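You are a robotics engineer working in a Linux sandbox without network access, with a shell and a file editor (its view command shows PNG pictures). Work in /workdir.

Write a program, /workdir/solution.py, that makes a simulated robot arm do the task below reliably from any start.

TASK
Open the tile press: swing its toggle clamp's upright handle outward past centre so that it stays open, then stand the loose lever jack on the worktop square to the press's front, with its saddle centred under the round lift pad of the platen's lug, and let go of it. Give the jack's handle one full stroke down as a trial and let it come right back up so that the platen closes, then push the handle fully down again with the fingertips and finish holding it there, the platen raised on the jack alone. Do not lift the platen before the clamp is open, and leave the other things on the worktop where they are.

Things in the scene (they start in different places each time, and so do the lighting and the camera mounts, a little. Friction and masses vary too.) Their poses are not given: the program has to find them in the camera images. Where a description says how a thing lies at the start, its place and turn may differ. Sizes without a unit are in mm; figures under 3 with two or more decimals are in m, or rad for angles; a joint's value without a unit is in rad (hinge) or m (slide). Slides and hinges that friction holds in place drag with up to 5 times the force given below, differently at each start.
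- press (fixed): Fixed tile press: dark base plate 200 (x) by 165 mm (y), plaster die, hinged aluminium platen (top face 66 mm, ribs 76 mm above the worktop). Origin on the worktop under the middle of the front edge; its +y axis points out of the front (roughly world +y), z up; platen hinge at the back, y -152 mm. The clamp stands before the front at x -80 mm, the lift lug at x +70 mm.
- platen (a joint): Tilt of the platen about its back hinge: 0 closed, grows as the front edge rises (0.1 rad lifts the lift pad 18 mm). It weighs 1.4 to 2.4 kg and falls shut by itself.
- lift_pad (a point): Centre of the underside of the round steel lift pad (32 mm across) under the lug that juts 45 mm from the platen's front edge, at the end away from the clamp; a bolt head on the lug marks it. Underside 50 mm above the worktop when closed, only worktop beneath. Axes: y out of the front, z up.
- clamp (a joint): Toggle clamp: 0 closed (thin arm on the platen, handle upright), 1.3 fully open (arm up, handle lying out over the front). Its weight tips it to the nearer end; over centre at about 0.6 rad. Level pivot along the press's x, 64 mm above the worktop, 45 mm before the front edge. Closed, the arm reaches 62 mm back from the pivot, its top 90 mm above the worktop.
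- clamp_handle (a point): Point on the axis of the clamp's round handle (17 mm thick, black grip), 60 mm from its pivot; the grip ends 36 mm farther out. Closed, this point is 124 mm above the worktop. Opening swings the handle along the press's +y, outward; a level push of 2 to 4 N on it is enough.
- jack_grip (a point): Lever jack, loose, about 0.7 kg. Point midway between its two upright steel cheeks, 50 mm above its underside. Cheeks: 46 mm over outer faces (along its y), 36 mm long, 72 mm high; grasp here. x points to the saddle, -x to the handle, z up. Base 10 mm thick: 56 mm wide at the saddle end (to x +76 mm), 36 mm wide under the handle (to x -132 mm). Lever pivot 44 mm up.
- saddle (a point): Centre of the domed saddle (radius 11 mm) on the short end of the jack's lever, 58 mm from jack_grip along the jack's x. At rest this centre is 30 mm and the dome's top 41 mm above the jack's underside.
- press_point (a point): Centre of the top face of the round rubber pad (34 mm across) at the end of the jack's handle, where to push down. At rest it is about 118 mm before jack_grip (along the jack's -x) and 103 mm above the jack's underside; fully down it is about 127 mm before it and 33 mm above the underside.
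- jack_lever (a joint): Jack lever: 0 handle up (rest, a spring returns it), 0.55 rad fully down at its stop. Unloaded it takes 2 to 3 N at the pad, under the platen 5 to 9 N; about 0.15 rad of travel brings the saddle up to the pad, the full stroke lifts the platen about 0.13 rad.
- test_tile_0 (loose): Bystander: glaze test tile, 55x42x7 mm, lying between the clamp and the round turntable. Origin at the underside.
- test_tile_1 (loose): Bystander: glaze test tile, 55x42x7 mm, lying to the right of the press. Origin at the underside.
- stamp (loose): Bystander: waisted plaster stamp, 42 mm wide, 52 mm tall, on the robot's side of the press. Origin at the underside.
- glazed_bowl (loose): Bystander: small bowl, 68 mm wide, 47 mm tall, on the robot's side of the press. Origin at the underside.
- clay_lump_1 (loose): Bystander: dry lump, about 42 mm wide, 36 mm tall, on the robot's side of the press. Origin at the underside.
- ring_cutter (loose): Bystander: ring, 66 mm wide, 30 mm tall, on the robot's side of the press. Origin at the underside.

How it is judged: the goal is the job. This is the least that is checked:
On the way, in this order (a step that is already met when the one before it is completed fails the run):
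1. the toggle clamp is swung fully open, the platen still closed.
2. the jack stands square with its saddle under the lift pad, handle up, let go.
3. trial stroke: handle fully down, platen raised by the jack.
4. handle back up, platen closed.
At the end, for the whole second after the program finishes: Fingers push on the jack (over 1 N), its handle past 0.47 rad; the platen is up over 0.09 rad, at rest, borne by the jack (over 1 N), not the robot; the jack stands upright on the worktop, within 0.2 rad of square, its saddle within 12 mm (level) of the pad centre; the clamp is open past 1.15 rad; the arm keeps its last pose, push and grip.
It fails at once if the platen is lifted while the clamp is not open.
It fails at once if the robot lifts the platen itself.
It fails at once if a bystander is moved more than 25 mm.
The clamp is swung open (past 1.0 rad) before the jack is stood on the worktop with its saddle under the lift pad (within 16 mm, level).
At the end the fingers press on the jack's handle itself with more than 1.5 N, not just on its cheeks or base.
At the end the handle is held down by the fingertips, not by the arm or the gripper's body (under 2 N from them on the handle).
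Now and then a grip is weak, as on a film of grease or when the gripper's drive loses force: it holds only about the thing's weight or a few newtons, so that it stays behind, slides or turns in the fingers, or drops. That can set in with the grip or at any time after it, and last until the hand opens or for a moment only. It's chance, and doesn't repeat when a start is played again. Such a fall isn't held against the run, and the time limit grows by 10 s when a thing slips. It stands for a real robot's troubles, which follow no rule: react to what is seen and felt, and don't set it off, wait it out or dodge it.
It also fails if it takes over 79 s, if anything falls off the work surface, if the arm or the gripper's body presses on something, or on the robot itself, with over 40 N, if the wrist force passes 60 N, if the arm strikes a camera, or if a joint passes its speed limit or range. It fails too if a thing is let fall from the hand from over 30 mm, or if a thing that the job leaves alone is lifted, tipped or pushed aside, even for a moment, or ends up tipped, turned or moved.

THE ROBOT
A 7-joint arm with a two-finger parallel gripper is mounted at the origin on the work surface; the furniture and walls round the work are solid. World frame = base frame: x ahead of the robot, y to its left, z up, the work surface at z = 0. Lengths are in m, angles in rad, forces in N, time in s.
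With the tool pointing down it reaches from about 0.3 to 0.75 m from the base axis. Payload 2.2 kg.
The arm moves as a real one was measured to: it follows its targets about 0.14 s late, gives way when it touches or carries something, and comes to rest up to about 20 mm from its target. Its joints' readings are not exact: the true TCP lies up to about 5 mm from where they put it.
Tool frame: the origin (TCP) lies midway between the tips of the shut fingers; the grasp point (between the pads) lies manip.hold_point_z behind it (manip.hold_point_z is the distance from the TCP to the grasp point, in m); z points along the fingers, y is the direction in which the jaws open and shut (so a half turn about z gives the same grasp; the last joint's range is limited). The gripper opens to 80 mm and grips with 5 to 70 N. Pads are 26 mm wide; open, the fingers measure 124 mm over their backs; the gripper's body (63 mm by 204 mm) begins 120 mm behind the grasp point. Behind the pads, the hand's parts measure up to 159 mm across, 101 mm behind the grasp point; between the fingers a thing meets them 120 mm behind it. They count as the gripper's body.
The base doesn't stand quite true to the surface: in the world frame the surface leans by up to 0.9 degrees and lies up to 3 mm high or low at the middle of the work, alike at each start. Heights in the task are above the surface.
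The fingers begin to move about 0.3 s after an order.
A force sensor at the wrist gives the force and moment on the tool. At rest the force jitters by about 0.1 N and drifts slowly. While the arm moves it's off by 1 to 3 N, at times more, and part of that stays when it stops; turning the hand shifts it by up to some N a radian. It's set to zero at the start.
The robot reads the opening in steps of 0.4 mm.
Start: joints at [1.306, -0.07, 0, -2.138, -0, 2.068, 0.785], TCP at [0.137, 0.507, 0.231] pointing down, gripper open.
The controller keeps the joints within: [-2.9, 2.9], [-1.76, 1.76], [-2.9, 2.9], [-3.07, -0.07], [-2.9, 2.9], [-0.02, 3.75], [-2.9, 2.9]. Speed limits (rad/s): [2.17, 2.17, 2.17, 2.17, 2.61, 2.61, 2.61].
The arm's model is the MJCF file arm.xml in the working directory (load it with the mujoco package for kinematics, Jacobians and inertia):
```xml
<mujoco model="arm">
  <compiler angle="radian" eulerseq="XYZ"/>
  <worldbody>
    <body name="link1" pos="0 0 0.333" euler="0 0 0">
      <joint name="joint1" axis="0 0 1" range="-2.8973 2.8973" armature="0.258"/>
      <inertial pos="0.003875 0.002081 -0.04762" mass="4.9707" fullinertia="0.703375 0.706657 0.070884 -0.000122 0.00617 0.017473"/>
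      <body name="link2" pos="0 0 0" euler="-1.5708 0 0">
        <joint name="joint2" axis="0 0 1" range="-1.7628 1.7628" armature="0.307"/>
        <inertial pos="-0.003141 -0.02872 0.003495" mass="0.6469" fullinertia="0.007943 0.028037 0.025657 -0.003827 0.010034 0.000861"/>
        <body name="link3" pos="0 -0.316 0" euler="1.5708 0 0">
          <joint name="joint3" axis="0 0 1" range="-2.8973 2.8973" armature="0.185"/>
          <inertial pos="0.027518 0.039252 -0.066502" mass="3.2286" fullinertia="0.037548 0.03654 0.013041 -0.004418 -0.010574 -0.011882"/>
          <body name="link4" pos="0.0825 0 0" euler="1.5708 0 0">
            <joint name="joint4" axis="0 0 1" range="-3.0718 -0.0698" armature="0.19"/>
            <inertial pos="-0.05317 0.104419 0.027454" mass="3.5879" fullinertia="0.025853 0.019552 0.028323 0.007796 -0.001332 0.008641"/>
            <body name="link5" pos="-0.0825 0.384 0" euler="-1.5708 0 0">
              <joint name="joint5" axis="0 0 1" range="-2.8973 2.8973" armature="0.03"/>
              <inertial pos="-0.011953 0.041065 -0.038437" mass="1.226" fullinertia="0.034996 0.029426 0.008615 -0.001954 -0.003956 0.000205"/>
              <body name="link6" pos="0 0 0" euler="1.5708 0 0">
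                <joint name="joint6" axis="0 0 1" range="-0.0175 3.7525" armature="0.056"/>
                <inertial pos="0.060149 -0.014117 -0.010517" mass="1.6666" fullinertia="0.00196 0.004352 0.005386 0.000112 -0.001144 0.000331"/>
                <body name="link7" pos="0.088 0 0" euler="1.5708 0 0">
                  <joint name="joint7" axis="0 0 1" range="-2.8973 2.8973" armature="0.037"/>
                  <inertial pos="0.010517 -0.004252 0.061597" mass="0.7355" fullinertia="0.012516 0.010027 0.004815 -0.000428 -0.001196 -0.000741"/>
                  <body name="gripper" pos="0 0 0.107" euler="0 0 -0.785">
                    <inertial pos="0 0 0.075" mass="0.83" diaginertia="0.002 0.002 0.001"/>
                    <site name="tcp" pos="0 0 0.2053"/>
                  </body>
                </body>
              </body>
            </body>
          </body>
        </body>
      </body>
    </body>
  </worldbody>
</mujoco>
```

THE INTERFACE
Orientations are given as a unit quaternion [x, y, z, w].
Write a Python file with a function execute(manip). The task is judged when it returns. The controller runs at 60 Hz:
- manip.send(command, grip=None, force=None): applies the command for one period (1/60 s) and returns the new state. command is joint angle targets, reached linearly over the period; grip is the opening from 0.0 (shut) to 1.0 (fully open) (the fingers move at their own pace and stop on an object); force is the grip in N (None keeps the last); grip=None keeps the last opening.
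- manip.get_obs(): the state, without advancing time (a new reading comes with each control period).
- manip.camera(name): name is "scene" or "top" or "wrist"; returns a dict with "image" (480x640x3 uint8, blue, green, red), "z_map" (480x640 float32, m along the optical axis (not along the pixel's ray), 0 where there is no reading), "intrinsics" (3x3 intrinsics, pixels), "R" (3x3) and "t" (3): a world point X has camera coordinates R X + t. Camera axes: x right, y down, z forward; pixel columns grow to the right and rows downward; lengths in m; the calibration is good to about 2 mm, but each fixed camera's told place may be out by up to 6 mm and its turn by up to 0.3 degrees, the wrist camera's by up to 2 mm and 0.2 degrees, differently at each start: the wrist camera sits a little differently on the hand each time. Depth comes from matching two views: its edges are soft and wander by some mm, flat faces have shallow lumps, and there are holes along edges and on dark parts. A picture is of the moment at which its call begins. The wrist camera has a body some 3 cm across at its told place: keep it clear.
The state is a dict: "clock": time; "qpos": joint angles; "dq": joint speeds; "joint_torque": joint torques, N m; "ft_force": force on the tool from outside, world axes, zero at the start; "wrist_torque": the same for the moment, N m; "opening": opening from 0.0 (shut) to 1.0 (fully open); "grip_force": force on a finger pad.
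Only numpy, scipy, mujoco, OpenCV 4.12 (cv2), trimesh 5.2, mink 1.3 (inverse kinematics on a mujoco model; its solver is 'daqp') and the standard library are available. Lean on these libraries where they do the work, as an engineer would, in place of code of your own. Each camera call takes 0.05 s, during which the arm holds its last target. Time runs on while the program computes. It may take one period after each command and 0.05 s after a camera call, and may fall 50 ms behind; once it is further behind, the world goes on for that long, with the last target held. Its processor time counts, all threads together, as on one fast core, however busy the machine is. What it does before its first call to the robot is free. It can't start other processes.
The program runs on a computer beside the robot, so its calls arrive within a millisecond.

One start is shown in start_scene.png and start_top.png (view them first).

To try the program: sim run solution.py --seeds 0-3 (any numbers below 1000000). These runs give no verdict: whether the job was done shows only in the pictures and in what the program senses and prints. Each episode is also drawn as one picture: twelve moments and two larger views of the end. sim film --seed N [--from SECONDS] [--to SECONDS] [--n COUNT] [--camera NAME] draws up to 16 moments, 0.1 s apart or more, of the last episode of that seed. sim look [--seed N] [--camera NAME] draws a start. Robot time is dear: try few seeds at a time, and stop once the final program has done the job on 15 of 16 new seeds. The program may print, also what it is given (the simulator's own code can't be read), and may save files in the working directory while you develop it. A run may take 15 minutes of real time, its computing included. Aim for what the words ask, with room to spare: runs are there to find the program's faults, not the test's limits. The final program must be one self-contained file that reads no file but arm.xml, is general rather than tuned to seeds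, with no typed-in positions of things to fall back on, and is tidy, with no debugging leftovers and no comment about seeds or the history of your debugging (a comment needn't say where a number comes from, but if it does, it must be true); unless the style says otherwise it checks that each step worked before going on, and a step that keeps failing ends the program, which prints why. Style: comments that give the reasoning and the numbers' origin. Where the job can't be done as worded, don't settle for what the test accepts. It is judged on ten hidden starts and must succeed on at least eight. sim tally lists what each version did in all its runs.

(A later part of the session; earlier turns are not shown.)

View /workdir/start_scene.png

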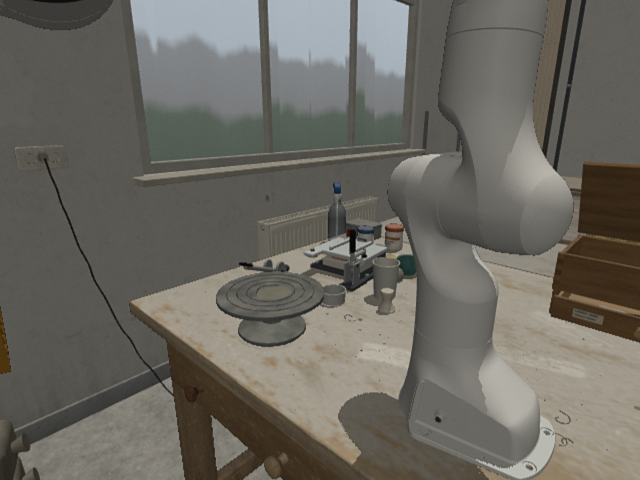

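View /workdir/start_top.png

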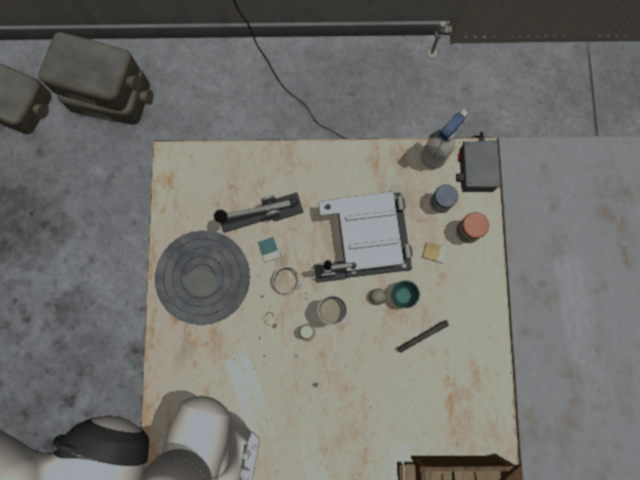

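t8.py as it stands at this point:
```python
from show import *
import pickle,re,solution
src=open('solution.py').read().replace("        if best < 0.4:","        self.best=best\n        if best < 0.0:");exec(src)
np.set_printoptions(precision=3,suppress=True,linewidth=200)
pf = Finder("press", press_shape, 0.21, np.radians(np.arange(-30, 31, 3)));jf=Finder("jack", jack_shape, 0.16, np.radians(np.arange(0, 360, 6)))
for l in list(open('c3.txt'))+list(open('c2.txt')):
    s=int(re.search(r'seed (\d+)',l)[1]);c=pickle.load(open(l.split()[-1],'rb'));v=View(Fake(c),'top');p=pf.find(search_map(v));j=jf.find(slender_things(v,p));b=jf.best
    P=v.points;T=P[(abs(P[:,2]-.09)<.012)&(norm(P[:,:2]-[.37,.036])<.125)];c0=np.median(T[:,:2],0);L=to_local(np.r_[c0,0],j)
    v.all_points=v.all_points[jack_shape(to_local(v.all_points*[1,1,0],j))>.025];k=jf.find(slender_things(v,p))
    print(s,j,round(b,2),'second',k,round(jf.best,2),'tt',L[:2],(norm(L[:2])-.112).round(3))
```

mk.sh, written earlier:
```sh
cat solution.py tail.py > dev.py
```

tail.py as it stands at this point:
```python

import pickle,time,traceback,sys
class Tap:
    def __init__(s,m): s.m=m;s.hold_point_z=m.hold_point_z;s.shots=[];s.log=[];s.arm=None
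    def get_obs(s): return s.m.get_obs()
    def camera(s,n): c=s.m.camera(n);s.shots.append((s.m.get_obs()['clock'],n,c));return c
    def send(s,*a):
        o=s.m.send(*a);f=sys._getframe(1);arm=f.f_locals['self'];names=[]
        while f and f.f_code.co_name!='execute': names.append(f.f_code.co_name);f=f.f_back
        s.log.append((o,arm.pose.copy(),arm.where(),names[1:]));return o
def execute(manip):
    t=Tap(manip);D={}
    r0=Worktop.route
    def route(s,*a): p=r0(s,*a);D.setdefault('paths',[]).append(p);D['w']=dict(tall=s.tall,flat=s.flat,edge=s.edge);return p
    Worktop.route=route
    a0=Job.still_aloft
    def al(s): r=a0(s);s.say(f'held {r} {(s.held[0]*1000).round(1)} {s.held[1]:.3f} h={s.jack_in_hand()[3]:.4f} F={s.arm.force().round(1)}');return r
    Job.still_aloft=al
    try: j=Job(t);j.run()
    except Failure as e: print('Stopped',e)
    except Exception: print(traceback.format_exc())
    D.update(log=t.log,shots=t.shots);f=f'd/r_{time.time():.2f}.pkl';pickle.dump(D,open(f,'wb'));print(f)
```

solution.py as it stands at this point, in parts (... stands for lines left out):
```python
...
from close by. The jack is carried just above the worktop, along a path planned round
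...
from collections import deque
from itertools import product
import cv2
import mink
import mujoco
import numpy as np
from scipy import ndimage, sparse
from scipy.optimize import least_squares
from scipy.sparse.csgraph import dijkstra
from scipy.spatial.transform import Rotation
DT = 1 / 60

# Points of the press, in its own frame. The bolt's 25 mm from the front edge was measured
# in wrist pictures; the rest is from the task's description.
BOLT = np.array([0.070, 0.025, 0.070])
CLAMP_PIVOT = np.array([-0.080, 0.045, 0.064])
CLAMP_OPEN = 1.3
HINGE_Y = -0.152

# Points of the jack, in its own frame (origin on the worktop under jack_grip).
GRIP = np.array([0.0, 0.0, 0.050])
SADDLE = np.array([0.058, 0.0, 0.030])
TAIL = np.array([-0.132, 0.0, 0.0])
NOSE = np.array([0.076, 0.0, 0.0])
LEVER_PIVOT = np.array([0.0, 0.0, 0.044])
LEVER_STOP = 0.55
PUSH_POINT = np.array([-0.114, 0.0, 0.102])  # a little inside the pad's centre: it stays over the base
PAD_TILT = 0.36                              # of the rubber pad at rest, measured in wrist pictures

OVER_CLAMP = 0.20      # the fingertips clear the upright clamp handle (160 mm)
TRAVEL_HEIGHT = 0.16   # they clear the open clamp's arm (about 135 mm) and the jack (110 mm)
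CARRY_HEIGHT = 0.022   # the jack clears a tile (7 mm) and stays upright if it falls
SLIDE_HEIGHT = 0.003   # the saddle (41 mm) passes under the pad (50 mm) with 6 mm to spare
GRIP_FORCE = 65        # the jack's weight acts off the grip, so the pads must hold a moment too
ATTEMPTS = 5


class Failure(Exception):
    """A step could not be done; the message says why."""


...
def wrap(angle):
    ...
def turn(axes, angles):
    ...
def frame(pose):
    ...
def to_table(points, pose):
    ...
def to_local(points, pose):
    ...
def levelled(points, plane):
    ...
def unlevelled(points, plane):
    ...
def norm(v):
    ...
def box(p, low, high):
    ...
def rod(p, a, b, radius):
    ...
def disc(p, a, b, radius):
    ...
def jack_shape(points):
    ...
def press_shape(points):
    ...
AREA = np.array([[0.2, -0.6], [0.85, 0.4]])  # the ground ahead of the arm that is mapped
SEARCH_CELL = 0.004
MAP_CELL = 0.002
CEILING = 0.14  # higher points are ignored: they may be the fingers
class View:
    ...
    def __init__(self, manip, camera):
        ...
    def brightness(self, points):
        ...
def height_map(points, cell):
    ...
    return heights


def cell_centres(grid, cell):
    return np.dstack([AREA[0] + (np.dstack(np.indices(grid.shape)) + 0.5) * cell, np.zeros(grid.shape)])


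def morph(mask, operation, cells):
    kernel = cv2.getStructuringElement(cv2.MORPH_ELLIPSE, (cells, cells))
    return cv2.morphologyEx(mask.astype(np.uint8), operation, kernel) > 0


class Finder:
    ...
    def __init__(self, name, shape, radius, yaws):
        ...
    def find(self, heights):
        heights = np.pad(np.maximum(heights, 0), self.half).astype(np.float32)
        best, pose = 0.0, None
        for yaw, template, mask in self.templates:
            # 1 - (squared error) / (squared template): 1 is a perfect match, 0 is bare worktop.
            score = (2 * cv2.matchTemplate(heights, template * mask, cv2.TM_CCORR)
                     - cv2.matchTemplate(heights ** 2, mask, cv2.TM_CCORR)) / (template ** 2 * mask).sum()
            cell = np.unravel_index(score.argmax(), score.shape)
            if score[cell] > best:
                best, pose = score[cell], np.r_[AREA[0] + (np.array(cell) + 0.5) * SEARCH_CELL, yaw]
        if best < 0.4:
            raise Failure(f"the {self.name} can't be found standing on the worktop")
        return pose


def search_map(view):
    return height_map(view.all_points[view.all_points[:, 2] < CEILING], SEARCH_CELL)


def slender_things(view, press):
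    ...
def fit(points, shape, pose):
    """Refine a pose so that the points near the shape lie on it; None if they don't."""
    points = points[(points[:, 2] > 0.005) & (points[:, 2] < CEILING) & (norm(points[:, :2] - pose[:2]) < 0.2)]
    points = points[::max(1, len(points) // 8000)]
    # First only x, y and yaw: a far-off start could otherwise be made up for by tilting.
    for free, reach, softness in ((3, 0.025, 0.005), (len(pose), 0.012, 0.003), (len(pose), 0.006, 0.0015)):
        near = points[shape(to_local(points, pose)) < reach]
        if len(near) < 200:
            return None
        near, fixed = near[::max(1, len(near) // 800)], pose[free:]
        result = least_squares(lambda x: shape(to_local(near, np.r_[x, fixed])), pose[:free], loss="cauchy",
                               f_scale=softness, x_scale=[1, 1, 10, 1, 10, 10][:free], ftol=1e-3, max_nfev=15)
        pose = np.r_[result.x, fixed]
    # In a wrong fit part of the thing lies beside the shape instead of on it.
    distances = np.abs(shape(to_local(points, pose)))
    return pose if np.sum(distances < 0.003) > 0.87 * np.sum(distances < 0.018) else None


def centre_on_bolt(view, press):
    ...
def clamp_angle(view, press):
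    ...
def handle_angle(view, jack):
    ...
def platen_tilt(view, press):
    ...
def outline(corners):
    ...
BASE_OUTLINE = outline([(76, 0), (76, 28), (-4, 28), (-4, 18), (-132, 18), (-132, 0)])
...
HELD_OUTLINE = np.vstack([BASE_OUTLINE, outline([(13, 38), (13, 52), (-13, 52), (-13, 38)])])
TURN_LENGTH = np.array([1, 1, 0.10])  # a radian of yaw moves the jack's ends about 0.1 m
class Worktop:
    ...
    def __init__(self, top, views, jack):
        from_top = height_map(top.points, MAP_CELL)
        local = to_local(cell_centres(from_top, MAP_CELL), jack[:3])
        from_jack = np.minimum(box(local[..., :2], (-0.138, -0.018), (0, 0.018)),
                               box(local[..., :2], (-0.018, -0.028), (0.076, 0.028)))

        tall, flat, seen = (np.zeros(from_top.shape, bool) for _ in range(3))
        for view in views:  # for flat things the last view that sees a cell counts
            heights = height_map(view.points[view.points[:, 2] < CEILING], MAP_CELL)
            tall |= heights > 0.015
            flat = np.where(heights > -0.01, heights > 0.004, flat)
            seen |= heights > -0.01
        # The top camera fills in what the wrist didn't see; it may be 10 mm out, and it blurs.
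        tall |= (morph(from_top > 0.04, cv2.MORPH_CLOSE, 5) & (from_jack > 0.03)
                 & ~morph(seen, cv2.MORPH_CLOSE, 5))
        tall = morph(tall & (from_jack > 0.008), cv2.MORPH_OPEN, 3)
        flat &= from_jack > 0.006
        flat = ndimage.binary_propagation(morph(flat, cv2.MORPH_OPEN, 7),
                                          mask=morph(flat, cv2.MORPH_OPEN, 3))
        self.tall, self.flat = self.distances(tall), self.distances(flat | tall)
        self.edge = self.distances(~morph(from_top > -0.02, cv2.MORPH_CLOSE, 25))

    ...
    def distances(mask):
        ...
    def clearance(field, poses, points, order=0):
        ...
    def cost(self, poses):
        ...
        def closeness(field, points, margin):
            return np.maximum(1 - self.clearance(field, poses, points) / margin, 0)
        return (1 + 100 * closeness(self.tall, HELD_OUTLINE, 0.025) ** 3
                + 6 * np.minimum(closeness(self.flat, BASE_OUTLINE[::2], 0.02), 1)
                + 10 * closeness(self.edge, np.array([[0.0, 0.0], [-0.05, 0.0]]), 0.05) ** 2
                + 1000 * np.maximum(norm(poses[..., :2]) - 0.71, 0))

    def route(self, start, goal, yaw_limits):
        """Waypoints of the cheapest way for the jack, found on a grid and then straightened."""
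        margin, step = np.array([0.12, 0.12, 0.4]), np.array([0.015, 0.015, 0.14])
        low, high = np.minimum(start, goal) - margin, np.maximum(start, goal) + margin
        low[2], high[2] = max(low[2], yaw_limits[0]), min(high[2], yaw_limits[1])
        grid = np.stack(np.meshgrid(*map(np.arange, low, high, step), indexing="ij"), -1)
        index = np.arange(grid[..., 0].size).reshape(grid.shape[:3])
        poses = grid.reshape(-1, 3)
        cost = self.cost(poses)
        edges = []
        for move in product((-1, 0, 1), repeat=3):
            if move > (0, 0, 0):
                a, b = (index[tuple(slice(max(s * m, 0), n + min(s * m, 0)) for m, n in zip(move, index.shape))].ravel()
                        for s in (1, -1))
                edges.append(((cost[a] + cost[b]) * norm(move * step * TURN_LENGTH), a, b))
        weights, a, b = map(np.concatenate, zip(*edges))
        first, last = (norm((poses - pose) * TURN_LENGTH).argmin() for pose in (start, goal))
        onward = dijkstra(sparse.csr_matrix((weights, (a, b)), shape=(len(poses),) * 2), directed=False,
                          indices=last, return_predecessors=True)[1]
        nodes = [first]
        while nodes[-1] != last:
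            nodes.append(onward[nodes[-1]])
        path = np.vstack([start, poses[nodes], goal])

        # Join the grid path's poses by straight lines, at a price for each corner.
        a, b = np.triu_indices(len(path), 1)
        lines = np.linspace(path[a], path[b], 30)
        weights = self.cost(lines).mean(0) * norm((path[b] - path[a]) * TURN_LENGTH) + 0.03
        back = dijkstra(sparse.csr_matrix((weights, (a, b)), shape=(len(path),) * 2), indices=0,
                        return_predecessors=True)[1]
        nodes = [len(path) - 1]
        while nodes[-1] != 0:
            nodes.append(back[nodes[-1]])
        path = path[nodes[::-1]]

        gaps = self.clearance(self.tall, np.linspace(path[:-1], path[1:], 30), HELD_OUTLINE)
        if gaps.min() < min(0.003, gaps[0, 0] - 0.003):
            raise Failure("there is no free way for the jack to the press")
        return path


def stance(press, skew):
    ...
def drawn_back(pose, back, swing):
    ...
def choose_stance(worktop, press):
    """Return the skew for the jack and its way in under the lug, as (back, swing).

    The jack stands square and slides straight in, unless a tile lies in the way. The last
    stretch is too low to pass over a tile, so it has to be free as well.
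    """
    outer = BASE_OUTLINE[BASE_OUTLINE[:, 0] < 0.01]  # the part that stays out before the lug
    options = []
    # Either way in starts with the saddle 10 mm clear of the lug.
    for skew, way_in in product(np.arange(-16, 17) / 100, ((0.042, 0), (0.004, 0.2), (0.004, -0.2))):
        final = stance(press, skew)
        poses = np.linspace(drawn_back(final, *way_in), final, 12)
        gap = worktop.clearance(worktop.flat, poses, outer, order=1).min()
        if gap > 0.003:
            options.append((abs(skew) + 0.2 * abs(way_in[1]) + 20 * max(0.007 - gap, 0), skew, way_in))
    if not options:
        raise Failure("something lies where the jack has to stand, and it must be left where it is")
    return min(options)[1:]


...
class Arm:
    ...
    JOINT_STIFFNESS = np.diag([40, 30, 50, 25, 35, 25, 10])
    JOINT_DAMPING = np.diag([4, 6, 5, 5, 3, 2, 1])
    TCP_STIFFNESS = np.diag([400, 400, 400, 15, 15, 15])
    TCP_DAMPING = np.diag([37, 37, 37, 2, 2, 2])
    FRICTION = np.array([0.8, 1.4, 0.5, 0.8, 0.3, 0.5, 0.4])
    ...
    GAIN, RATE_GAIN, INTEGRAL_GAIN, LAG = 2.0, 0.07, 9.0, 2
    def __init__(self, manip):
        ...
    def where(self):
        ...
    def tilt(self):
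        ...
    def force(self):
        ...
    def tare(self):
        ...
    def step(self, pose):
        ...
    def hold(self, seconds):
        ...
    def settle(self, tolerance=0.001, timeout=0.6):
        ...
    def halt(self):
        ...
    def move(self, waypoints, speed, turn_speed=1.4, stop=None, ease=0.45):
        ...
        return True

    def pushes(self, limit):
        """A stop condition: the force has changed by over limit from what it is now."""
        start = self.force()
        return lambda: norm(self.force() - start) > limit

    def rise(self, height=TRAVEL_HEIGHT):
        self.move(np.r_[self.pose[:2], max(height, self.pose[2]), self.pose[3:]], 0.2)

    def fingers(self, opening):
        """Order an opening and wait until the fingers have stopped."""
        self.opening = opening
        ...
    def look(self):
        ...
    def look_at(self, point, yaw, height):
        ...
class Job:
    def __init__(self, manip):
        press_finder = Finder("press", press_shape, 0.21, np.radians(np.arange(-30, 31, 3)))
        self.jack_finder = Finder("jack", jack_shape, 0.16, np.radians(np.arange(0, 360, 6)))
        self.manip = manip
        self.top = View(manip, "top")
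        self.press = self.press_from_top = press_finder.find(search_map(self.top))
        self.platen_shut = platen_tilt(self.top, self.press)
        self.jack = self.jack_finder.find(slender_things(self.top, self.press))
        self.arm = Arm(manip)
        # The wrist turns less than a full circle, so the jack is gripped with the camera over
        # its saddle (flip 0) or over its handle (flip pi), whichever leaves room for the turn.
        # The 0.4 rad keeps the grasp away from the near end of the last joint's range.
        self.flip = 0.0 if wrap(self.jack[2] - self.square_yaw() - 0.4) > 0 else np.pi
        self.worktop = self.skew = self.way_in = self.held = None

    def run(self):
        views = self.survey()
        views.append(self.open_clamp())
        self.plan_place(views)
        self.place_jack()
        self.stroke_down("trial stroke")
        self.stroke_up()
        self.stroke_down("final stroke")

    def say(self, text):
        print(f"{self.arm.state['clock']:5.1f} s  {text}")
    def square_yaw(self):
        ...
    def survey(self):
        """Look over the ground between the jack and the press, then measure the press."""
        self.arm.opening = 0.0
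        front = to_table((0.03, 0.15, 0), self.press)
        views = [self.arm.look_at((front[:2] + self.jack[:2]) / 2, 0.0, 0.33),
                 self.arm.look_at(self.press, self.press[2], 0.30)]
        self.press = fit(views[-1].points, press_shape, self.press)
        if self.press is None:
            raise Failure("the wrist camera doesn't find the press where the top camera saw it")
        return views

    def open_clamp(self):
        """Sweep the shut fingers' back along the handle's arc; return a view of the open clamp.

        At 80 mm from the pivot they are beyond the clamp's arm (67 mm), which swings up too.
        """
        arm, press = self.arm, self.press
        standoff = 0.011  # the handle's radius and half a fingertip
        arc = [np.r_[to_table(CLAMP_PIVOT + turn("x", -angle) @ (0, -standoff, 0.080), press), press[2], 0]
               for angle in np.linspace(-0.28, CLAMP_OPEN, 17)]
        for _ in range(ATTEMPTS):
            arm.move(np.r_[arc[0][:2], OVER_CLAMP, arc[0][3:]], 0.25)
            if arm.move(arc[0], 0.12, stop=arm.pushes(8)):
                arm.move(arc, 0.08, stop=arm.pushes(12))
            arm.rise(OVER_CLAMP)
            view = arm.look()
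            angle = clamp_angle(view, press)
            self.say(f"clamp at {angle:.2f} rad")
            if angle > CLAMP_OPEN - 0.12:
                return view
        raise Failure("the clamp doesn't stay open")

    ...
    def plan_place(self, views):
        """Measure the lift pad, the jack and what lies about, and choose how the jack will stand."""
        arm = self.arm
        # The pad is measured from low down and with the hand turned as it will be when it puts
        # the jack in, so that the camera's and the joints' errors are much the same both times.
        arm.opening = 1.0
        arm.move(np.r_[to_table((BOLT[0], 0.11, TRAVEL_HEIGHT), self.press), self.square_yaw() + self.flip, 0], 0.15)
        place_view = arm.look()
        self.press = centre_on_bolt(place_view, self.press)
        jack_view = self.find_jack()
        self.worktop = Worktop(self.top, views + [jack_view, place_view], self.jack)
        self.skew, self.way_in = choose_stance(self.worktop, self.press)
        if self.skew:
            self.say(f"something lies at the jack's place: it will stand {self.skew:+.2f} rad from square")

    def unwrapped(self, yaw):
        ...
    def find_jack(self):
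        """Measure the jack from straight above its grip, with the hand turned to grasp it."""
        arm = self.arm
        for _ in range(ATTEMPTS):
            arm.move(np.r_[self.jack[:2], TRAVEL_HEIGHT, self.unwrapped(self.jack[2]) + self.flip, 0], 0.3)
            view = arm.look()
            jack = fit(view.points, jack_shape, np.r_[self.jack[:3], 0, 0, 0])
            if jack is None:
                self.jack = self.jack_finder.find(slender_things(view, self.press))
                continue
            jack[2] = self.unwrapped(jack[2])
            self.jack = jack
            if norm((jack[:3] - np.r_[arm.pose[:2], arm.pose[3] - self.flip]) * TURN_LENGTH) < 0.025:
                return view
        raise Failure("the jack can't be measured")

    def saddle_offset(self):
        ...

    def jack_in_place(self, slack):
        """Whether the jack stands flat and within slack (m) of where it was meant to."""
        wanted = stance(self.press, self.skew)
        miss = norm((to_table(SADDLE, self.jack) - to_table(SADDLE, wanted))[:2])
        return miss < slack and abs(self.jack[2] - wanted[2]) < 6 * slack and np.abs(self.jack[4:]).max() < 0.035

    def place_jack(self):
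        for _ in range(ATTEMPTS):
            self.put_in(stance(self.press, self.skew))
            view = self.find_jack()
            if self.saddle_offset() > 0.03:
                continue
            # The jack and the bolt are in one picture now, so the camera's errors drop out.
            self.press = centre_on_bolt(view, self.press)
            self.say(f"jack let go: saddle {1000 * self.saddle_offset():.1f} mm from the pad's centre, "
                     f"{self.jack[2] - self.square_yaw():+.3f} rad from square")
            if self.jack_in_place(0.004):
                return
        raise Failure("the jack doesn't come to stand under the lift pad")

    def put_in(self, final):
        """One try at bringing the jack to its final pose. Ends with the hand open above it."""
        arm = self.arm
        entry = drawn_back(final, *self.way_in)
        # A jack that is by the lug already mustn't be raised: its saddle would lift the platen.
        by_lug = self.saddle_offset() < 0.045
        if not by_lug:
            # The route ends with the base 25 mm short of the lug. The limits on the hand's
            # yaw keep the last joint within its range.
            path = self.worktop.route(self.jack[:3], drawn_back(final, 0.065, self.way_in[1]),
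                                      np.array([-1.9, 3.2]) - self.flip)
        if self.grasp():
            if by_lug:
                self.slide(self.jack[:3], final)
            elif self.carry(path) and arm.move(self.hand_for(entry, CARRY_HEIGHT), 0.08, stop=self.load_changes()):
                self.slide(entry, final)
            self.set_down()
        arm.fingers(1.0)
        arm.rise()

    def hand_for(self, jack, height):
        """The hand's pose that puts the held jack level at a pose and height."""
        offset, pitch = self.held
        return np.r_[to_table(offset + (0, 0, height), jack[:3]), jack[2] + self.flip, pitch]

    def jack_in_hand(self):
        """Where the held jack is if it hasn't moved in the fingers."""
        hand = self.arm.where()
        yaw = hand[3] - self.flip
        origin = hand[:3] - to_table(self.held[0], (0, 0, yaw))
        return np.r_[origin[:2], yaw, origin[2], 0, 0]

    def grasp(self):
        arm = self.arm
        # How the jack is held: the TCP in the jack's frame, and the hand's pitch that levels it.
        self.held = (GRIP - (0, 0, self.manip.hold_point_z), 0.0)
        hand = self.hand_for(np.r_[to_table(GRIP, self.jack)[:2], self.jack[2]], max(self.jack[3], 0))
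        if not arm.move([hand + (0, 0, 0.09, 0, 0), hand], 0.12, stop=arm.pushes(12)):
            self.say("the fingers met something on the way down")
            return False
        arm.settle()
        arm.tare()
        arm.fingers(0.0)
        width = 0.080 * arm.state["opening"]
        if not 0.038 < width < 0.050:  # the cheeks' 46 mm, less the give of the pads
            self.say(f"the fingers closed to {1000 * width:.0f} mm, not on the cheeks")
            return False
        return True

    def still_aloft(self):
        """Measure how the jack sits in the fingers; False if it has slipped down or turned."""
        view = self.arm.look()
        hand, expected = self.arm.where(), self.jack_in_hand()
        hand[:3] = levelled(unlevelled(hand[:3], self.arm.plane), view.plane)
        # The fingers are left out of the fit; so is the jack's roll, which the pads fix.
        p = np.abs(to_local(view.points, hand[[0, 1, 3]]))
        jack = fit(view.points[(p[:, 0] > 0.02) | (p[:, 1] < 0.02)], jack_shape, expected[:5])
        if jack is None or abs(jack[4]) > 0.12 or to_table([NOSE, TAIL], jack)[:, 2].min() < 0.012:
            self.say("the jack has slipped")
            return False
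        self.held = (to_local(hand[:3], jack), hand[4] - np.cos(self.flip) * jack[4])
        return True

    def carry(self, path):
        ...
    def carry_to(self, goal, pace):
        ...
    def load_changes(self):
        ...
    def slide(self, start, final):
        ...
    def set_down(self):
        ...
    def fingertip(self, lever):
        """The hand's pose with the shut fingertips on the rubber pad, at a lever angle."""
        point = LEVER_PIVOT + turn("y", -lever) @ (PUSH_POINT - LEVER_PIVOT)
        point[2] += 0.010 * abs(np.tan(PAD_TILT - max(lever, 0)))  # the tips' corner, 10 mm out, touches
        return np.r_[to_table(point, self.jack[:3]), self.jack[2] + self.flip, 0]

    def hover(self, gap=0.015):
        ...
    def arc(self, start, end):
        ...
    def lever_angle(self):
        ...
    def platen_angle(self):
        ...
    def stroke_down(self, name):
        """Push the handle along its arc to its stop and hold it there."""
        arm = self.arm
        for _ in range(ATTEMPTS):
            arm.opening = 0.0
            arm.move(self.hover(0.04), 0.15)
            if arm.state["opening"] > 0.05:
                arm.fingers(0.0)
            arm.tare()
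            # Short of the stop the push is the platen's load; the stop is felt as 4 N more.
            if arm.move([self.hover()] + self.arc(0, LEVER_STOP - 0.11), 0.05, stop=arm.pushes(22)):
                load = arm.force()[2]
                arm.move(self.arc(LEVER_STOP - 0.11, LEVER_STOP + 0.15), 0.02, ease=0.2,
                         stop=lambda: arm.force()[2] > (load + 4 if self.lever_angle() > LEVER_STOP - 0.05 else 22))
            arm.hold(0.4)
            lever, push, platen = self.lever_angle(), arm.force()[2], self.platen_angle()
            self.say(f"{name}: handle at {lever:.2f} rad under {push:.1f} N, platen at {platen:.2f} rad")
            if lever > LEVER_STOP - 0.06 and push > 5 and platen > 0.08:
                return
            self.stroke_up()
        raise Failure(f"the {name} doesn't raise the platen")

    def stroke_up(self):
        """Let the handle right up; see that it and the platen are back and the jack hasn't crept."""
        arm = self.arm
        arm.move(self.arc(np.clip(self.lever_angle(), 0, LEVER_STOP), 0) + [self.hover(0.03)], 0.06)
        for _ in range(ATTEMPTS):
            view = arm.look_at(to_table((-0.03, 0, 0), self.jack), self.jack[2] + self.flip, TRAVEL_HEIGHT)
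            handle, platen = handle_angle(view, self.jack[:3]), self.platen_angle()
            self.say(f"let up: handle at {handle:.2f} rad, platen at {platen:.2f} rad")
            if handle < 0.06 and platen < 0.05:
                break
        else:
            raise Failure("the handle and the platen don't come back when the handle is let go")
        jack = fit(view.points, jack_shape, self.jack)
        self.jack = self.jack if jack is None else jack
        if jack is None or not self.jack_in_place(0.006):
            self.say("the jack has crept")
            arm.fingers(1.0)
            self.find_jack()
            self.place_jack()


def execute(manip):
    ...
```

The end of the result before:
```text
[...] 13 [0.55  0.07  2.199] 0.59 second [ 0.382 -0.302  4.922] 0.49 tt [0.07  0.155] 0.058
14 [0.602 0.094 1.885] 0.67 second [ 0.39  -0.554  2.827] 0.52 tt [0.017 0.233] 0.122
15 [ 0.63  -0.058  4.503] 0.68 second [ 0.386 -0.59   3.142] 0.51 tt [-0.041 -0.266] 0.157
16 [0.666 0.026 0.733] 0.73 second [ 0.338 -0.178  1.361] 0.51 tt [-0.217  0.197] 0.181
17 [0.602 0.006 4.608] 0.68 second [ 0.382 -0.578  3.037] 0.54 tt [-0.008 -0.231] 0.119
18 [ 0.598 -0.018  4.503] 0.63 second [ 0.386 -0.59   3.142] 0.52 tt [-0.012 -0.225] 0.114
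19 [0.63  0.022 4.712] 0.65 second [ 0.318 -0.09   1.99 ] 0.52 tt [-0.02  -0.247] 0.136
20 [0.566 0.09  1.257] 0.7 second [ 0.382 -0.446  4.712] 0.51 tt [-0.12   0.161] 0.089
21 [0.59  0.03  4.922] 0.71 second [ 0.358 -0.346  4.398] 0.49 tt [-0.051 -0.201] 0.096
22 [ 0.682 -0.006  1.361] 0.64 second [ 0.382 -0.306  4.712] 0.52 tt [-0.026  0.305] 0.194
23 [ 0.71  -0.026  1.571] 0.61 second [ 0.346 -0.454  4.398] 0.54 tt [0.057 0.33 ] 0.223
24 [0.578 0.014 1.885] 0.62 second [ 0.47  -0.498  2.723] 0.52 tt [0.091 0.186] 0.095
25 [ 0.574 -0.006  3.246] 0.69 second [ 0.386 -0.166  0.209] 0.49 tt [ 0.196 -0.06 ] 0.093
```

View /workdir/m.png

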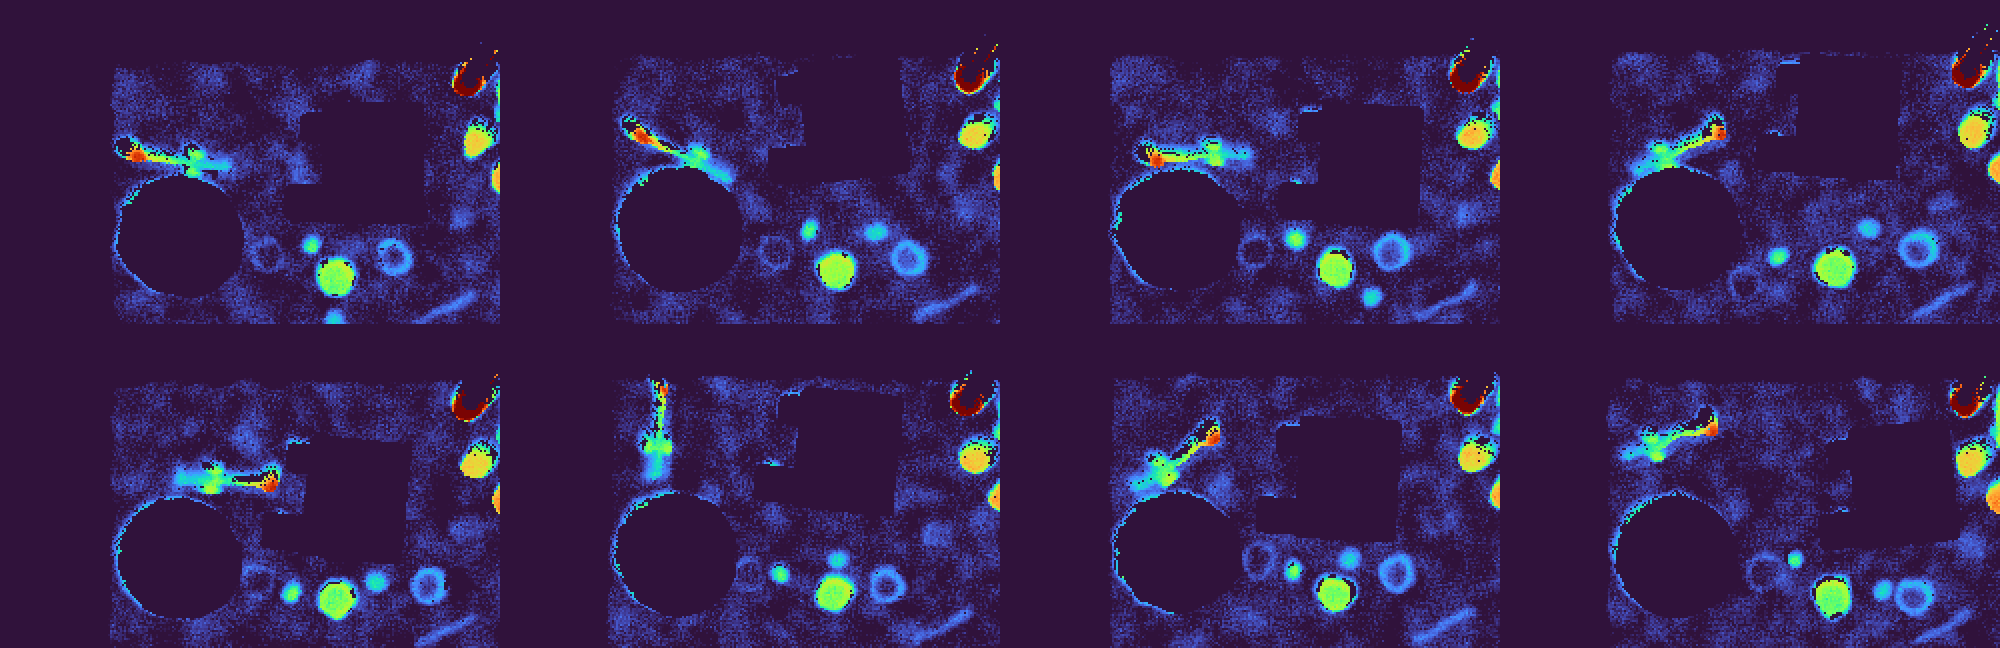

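```bash
cd /workdir; python - <<'E'
exec(open('ed.py').read())
rep('''    return height_map(view.all_points[view.all_points[:, 2] < CEILING], SEARCH_CELL)
''','''    """A height map with small holes filled: thin, dark things like the jack are full of them."""
    heights = height_map(view.all_points[view.all_points[:, 2] < CEILING], SEARCH_CELL)
    for _ in range(2):
        heights = np.where(np.isfinite(heights), heights, ndimage.maximum_filter(heights, 3))
    return np.maximum(heights, 0)
''')
rep("np.pad(np.maximum(heights, 0), self.half).astype(np.float32)","cv2.GaussianBlur(np.pad(heights, self.half).astype(np.float32), (0, 0), 1.0)")
save()
E
python t8.py | awk '{print}' | cut -c1-90
```

```text
110 [0.526 0.01  4.608] 0.82 second [ 0.454 -0.526  2.932] 0.54 tt [-0.002 -0.161] 0.049
126 [0.53  0.01  4.294] 0.82 second [ 0.386 -0.35   5.341] 0.51 tt [ 0.041 -0.144] 0.038
171 [ 0.542 -0.03   4.817] 0.78 second [ 0.254 -0.166  2.932] 0.52 tt [-0.08  -0.155] 0.06
187 [0.538 0.074 1.99 ] 0.86 second [ 0.394 -0.59   3.142] 0.54 tt [0.028 0.156] 0.046
154 [ 0.55  -0.014  5.027] 0.78 second [ 0.382 -0.554  2.827] 0.51 tt [-0.101 -0.153] 0.07
155 [0.606 0.038 0.942] 0.87 second [ 0.386 -0.434  4.608] 0.51 tt [-0.133  0.18 ] 0.112
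144 [ 0.57  -0.078  0.524] 0.85 second [ 0.374 -0.194  0.942] 0.52 tt [-0.121  0.196] 0.11
173 [0.546 0.006 4.294] 0.81 second [ 0.394 -0.342  5.76 ] 0.52 tt [ 0.048 -0.167] 0.062
162 [0.638 0.026 0.314] 0.84 second [ 0.378 -0.578  3.037] 0.56 tt [-0.247  0.095] 0.153
192 [0.546 0.002 4.294] 0.81 second [ 0.406 -0.206  0.419] 0.51 tt [ 0.042 -0.167] 0.06
160 [ 0.622 -0.034  5.445] 0.74 second [ 0.322 -0.378  4.817] 0.52 tt [-0.215 -0.147] 0.14
107 [ 0.606 -0.078  4.084] 0.8 second [ 0.33  -0.45   4.503] 0.51 tt [ 0.046 -0.245] 0.137
2 [0.59  0.058 2.618] 0.7 second [ 0.418 -0.514  2.409] 0.49 tt [0.168 0.122] 0.095
3 [0.574 0.062 5.445] 0.74 second [ 0.326 -0.178  1.466] 0.53 tt [-0.107 -0.167] 0.086
4 [0.65  0.082 1.676] 0.83 second [ 0.37  -0.374  5.131] 0.51 tt [-0.016  0.28 ] 0.169
5 [0.598 0.006 2.723] 0.82 second [ 0.322 -0.414  4.817] 0.49 tt [0.211 0.065] 0.109
6 [0.658 0.002 4.503] 0.71 second [ 0.358 -0.178  1.257] 0.51 tt [ 0.031 -0.28 ] 0.17
7 [0.566 0.034 1.047] 0.85 second [ 0.414 -0.51   2.409] 0.53 tt [-0.092  0.16 ] 0.072
8 [ 0.63  -0.086  4.189] 0.81 second [ 0.358 -0.374  5.027] 0.49 tt [ 0.025 -0.279] 0.168
9 [0.646 0.114 0.628] 0.87 second [ 0.366 -0.398  5.027] 0.57 tt [-0.256  0.089] 0.159
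10 [ 0.642 -0.07   5.445] 0.77 second [ 0.31  -0.382  4.608] 0.51 tt [-0.255 -0.125] 0.172
11 [ 0.534 -0.022  1.571] 0.78 second [ 0.342 -0.47   4.817] 0.5 tt [0.055 0.163] 0.06
12 [0.602 0.09  3.037] 0.79 second [ 0.386 -0.566  2.932] 0.57 tt [0.217 0.075] 0.117
13 [0.554 0.074 2.199] 0.75 second [ 0.354 -0.178  1.257] 0.52 tt [0.069 0.16 ] 0.062
14 [0.606 0.094 1.885] 0.81 second [ 0.394 -0.542  2.723] 0.6 tt [0.019 0.237] 0.125
15 [ 0.638 -0.054  4.503] 0.81 second [ 0.386 -0.59   3.142] 0.59 tt [-0.036 -0.273] 0.163
16 [0.666 0.026 0.733] 0.87 second [ 0.334 -0.166  1.466] 0.52 tt [-0.217  0.197] 0.181
17 [0.606 0.006 4.608] 0.78 second [ 0.386 -0.578  3.037] 0.61 tt [-0.008 -0.235] 0.123
18 [ 0.602 -0.014  4.503] 0.77 second [ 0.39  -0.578  3.037] 0.6 tt [-0.007 -0.228] 0.117
19 [0.634 0.022 4.712] 0.72 second [ 0.394 -0.59   3.142] 0.54 tt [-0.02  -0.251] 0.14
20 [0.566 0.09  1.257] 0.81 second [ 0.382 -0.446  4.712] 0.51 tt [-0.12   0.161] 0.089
21 [0.594 0.034 4.922] 0.79 second [ 0.39  -0.59   3.142] 0.52 tt [-0.048 -0.206] 0.099
22 [ 0.686 -0.006  1.361] 0.74 second [ 0.386 -0.306  4.712] 0.52 tt [-0.027  0.309] 0.198
23 [ 0.714 -0.026  1.571] 0.74 second [ 0.37  -0.19   1.047] 0.55 tt [0.057 0.334] 0.227
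24 [0.582 0.014 1.885] 0.73 second [ 0.386 -0.59   3.142] 0.57 tt [0.093 0.19 ] 0.099
25 [ 0.578 -0.002  3.246] 0.85 second [ 0.266 -0.178  2.094] 0.53 tt [ 0.201 -0.057] 0.097
```

```bash
cd /workdir; python - <<'E'
exec(open('ed.py').read())
# constants
rep('''PAD_TILT = 0.36                              # of the rubber pad at rest, measured in wrist pictures
''','''ROD_POINT = np.array([-0.075, 0.0, 0.075])   # on the axis of the handle's rod, measured in wrist pictures
''')
rep('''        point[2] += 0.010 * abs(np.tan(PAD_TILT - max(lever, 0)))  # the tips' corner, 10 mm out, touches
''','')
rep("GRIP_FORCE = 65 ","APPROACH = 0.065       # the carry ends this far back from the final pose, the base 25 mm off the lug\nJAW_SPAN = 0.080\nGRIP_FORCE = 65 ")
rep('''    points = points[(points[:, 2] > 0.005) & (points[:, 2] < CEILING) & (norm(points[:, :2] - pose[:2]) < 0.2)]
''','''    # Above a tile (7 mm) but below the top of the jack's base (10 mm).
    points = points[(points[:, 2] > 0.0085) & (points[:, 2] < CEILING) & (norm(points[:, :2] - pose[:2]) < 0.2)]
''')
rep("> 0.87 * np.sum(distances < 0.018)","> 0.85 * np.sum(distances < 0.016)")
# map
rep('''        tall = morph(tall & (from_jack > 0.008), cv2.MORPH_OPEN, 3)
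''','''        tall = without_specks(morph(tall & (from_jack > 0.008), cv2.MORPH_CLOSE, 3), 12)
''')
rep('''def morph(mask,''','''def without_specks(mask, least_cells):
    labels = ndimage.label(mask, np.ones((3, 3)))[0]
    return mask & (np.bincount(labels.ravel())[labels] >= least_cells)


def morph(mask,''')
rep('''    def route(self, start''','''    def widest_opening(self, jack):
        """The widest opening (0 to 1) with room for the fingers beside the cheeks; None if none has."""
        for width in (80, 72, 64, 56):
            # At the height of the turntable a finger is 29 mm thick.
            fingers = outline([(13, width / 2), (13, width / 2 + 29), (-13, width / 2 + 29), (-13, width / 2)])
            if self.clearance(self.tall, jack[:3], fingers) > 0.003:
                return width / 1000 / JAW_SPAN
        return None

    def way_out(self, jack):
        """A short shift that drags the jack over bare worktop to where the fingers have room."""
        options = []
        for length, angle in product((0.03, 0.045, 0.06), np.radians(np.arange(0, 360, 20))):
            poses = np.linspace(jack[:3], jack[:3] + length * np.array([np.cos(angle), np.sin(angle), 0]), 8)
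            gaps = self.clearance(self.flat, poses, BASE_OUTLINE)
            if gaps.min() > min(0.008, gaps[0] - 0.002) and self.widest_opening(poses[-1]) == 1:
                options.append((length * self.cost(poses).mean(), tuple(poses[-1] - poses[0])))
        if not options:
            raise Failure("there is no room for the fingers beside the jack, nor a way to drag it out")
        return np.array(min(options)[1])

    def route(self, start''')
rep('''        if gap > 0.003:
''','''        approach = np.linspace(drawn_back(final, APPROACH, way_in[1]), poses[0], 4)
        if gap > 0.003 and worktop.clearance(worktop.tall, approach, outer).min() > 0.005:
''')
# arm
rep('''    def rise(self, height=TRAVEL_HEIGHT):''','''    def rise(self, height):''')
# job
rep('''        self.worktop = self.skew''','''        self.height = OVER_CLAMP
        self.worktop = self.skew''')
between("        views = self.survey()","        self.place_jack()\n        self.stroke_down",'''        views = self.survey()
        if self.jack_blocks_clamp():
            self.say("the jack is in the clamp's way: it is moved first")
            self.plan_place(views)
            self.park_jack()
            self.open_clamp()
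            self.find_jack()
        else:
            self.plan_place(views + [self.open_clamp()])
''')
rep('''    def open_clamp(self):''','''    def jack_blocks_clamp(self):
        """Whether the jack is within 20 mm of the space that the clamp's handle swings through."""
        swing = [CLAMP_PIVOT + turn("x", -angle) @ (0, 0, radius)
                 for angle, radius in product(np.linspace(0.6, CLAMP_OPEN, 8), (0.05, 0.07, 0.088))]
        return jack_shape(to_local(to_table(swing, self.press_from_top), self.jack)).min() < 0.0085 + 0.020

    def open_clamp(self):''')
rep('''            if angle > CLAMP_OPEN - 0.12:
''','''            if angle > CLAMP_OPEN - 0.12:
                self.height = TRAVEL_HEIGHT
''')
rep("to_table((BOLT[0], 0.11, TRAVEL_HEIGHT), self.press)","to_table((BOLT[0], 0.11, self.height), self.press)")
rep("np.r_[self.jack[:2], TRAVEL_HEIGHT,","np.r_[self.jack[:2], self.height,")
rep("self.jack[2] + self.flip, TRAVEL_HEIGHT)","self.jack[2] + self.flip, self.height)")
rep('''            arm.move(np.r_[arc[0][:2], OVER_CLAMP, arc[0][3:]], 0.25)
''','''            arm.opening = 0.0
            arm.move(np.r_[arc[0][:2], OVER_CLAMP, arc[0][3:]], 0.25)
            if arm.state["opening"] > 0.05:
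                arm.fingers(0.0)
''')
rep('''    def place_jack(self):
        for _ in range(ATTEMPTS):
            self.put_in(stance(self.press, self.skew))
''','''    def park_jack(self):
        """Stand the jack at the start of its way in, its saddle still clear of the lug."""
        entry = drawn_back(stance(self.press, self.skew), *self.way_in)
        for _ in range(ATTEMPTS):
            self.move_jack(entry)
            self.find_jack()
            if norm((self.jack[:3] - entry) * TURN_LENGTH) < 0.015:
                return
        raise Failure("the jack can't be moved out of the clamp's way")

    def place_jack(self):
        for _ in range(ATTEMPTS):
            self.move_jack(stance(self.press, self.skew))
''')
between("    def put_in(self","    def hand_for",'''    def move_jack(self, goal):
        """One try at bringing the jack to a pose on its way in. Ends with the hand open above it."""
        arm = self.arm
        opening = self.worktop.widest_opening(self.jack)
        if opening is None:
            self.drag_clear()
            return
        final = stance(self.press, self.skew)
        entry = drawn_back(final, *self.way_in)
        # A jack that is by the lug already mustn't be raised: its saddle would lift the platen.
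        by_lug = self.saddle_offset() < 0.05
        if not by_lug:
            yaw_limits = np.array([-1.9, 3.2]) - self.flip  # these hand yaws keep the last joint in range
            path = self.worktop.route(self.jack[:3], drawn_back(final, APPROACH, self.way_in[1]), yaw_limits)
        if self.grasp(GRIP, 0.046, opening):
            if by_lug:
                self.slide(self.jack[:3], goal)
            elif self.carry(path) and arm.move(self.hand_for(entry, CARRY_HEIGHT), 0.08, stop=self.load_changes()):
                self.slide(entry, goal)
            self.set_down()
            opening = self.worktop.widest_opening(self.jack) or 0.7
        self.let_go(opening)

    def drag_clear(self):
        """Drag the jack out of a tight place by its handle's rod, which is thinner and higher up."""
        self.say("no room for the fingers beside the cheeks: the jack is dragged clear")
        shift = self.worktop.way_out(self.jack)
        opening = 0.030 / JAW_SPAN
        if self.grasp(ROD_POINT + (0, 0, 0.006), 0.012, opening):
            self.arm.move(self.arm.pose + np.r_[shift, 0, 0], 0.05, stop=self.arm.pushes(15))
            self.jack = self.jack_in_hand()
        self.let_go(opening)

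    def let_go(self, opening):
        self.arm.fingers(opening)
        self.arm.rise(0.12)
        self.arm.opening = 1.0
        self.arm.rise(self.height)

''')
between("    def grasp(self):","    def still_aloft",'''    def grasp(self, point, width, opening):
        """Come down with the given opening and close on a part of the jack of a known width."""
        arm = self.arm
        if abs(arm.state["opening"] - opening) > 0.05:
            arm.fingers(opening)
        # How the jack is held: the TCP in the jack's frame, and the hand's pitch that levels it.
        self.held = (point - (0, 0, self.manip.hold_point_z), 0.0)
        hand = np.r_[to_table(point, self.jack) - (0, 0, self.manip.hold_point_z), self.jack[2] + self.flip, 0]
        if not arm.move([np.r_[hand[:2], arm.pose[2], hand[3:]], hand], 0.12, stop=arm.pushes(12)):
            self.say("the fingers met something on the way down")
            return False
        arm.settle()
        arm.tare()
        arm.fingers(0.0)
        closed = JAW_SPAN * arm.state["opening"]
        if not width - 0.008 < closed < width + 0.004:  # the pads give by some mm
            self.say(f"the fingers closed to {1000 * closed:.0f} mm instead of {1000 * width:.0f}")
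            return False
        return True

''')
rep('''        self.arm.rise(0.12)
        self.arm.opening = 1.0
        self.arm.rise(self.height)
''','''        self.arm.rise(self.height)
        if opening < 1:
            self.arm.fingers(1.0)
''')
rep("platen > 0.08","platen > PLATEN_UP");rep("platen < 0.05","platen < PLATEN_UP")
rep("HINGE_Y = -0.152\n","HINGE_Y = -0.152\nPLATEN_UP = 0.065  # half its full lift: the top camera tells its tilt only to about 0.02 rad\n")
rep("ATTEMPTS = 5","ATTEMPTS = 6")
save()
t=open('tail.py').read().replace("    try: j=Job","""    p0=Job.jack_in_place
    def jp(s,k):
        w=stance(s.press,s.skew);s.say(f'   miss {((to_local(to_table(SADDLE,s.jack),s.press)-to_local(to_table(SADDLE,w),s.press))*1000).round(1)} {s.jack[2]-w[2]:.3f} flip {s.flip:.0f} way {s.way_in} tilt {s.jack[4:].round(3)}');return p0(s,k)
    Job.jack_in_place=jp
    try: j=Job""").replace("    Job.still_aloft=al\n","");open('tail.py','w').write(t)
E
sh mk.sh; sim run dev.py --seeds 126,144,160,162
```

```text
seed 126: ran (47.76 s, 1.99 s of it while the program computed)
  peaks (forces smoothed over 0.04 s; joint_speed as a share of its limit): {'wrist_N': 11.39, 'joint_speed': 0.53}
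  printed:
      9.5 s  clamp at 1.30 rad
     12.4 s  no room for the fingers beside the cheeks: the jack is dragged clear
     32.9 s  jack let go: saddle 2.0 mm from the pad's centre, +0.001 rad from square
     32.9 s     miss [ 0.5  2.  -0.1] 0.001 flip 3 way (0.042, 0) tilt [0.002 0.003]
     38.0 s  trial stroke: handle at 0.55 rad under 10.9 N, platen at 0.13 rad
     41.1 s  let up: handle at -0.01 rad, platen at 0.01 rad
     41.1 s     miss [-0.1  2.4  0.1] -0.008 flip 3 way (0.042, 0) tilt [0.002 0.008]
     46.3 s  final stroke: handle at 0.55 rad under 10.7 N, platen at 0.13 rad
    d/r_1799218322.72.pkl
seed 144: ran (53.26 s, 2.34 s of it while the program computed)
  peaks (forces smoothed over 0.04 s; joint_speed as a share of its limit): {'wrist_N': 14.76, 'joint_speed': 0.63}
  printed:
      4.6 s  the jack is in the clamp's way: it is moved first
     27.3 s  clamp at 1.30 rad
     38.5 s  jack let go: saddle 1.4 mm from the pad's centre, +0.001 rad from square
     38.5 s     miss [ 1.   1.  -0.2] 0.001 flip 0 way (0.042, 0) tilt [ 0.003 -0.006]
     43.8 s  trial stroke: handle at 0.58 rad under 14.2 N, platen at 0.13 rad
     46.9 s  let up: handle at -0.00 rad, platen at 0.01 rad
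     46.9 s     miss [-0.1  1.6  0.1] -0.007 flip 0 way (0.042, 0) tilt [-0.001  0.   ]
     51.8 s  final stroke: handle at 0.58 rad under 14.1 N, platen at 0.13 rad
    d/r_1799218331.22.pkl
seed 160: ran (14.61 s, 1.69 s of it while the program computed)
  peaks (forces smoothed over 0.04 s; joint_speed as a share of its limit): {'wrist_N': 2.41, 'joint_speed': 0.59}
  printed:
      9.8 s  clamp at 1.30 rad
     12.8 s  something lies at the jack's place: it will stand -0.14 rad from square
    Stopped there is no free way for the jack to the press
    d/r_1799218280.99.pkl
seed 162: ran (49.33 s, 3.26 s of it while the program computed)
  peaks (forces smoothed over 0.04 s; joint_speed as a share of its limit): {'wrist_N': 12.36, 'joint_speed': 0.59}
  printed:
     10.0 s  clamp at 1.30 rad
     35.2 s  jack let go: saddle 2.2 mm from the pad's centre, +0.014 rad from square
     35.2 s     miss [ 1.2  1.9 -0. ] 0.014 flip 0 way (0.004, -0.2) tilt [ 0.002 -0.004]
     40.3 s  trial stroke: handle at 0.55 rad under 12.2 N, platen at 0.13 rad
     43.2 s  let up: handle at -0.01 rad, platen at 0.01 rad
     43.2 s     miss [0.4 2.  0.1] 0.012 flip 0 way (0.004, -0.2) tilt [ 0.    -0.006]
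     47.9 s  final stroke: handle at 0.54 rad under 12.3 N, platen at 0.13 rad
    d/r_1799218325.55.pkl
seed 126 drawn, picture: /workdir/pics/film_50_126.png
seed 144 drawn, picture: /workdir/pics/film_50_144.png
seed 160 drawn, picture: /workdir/pics/film_50_160.png
seed 162 drawn, picture: /workdir/pics/film_50_162.png
4 run
```

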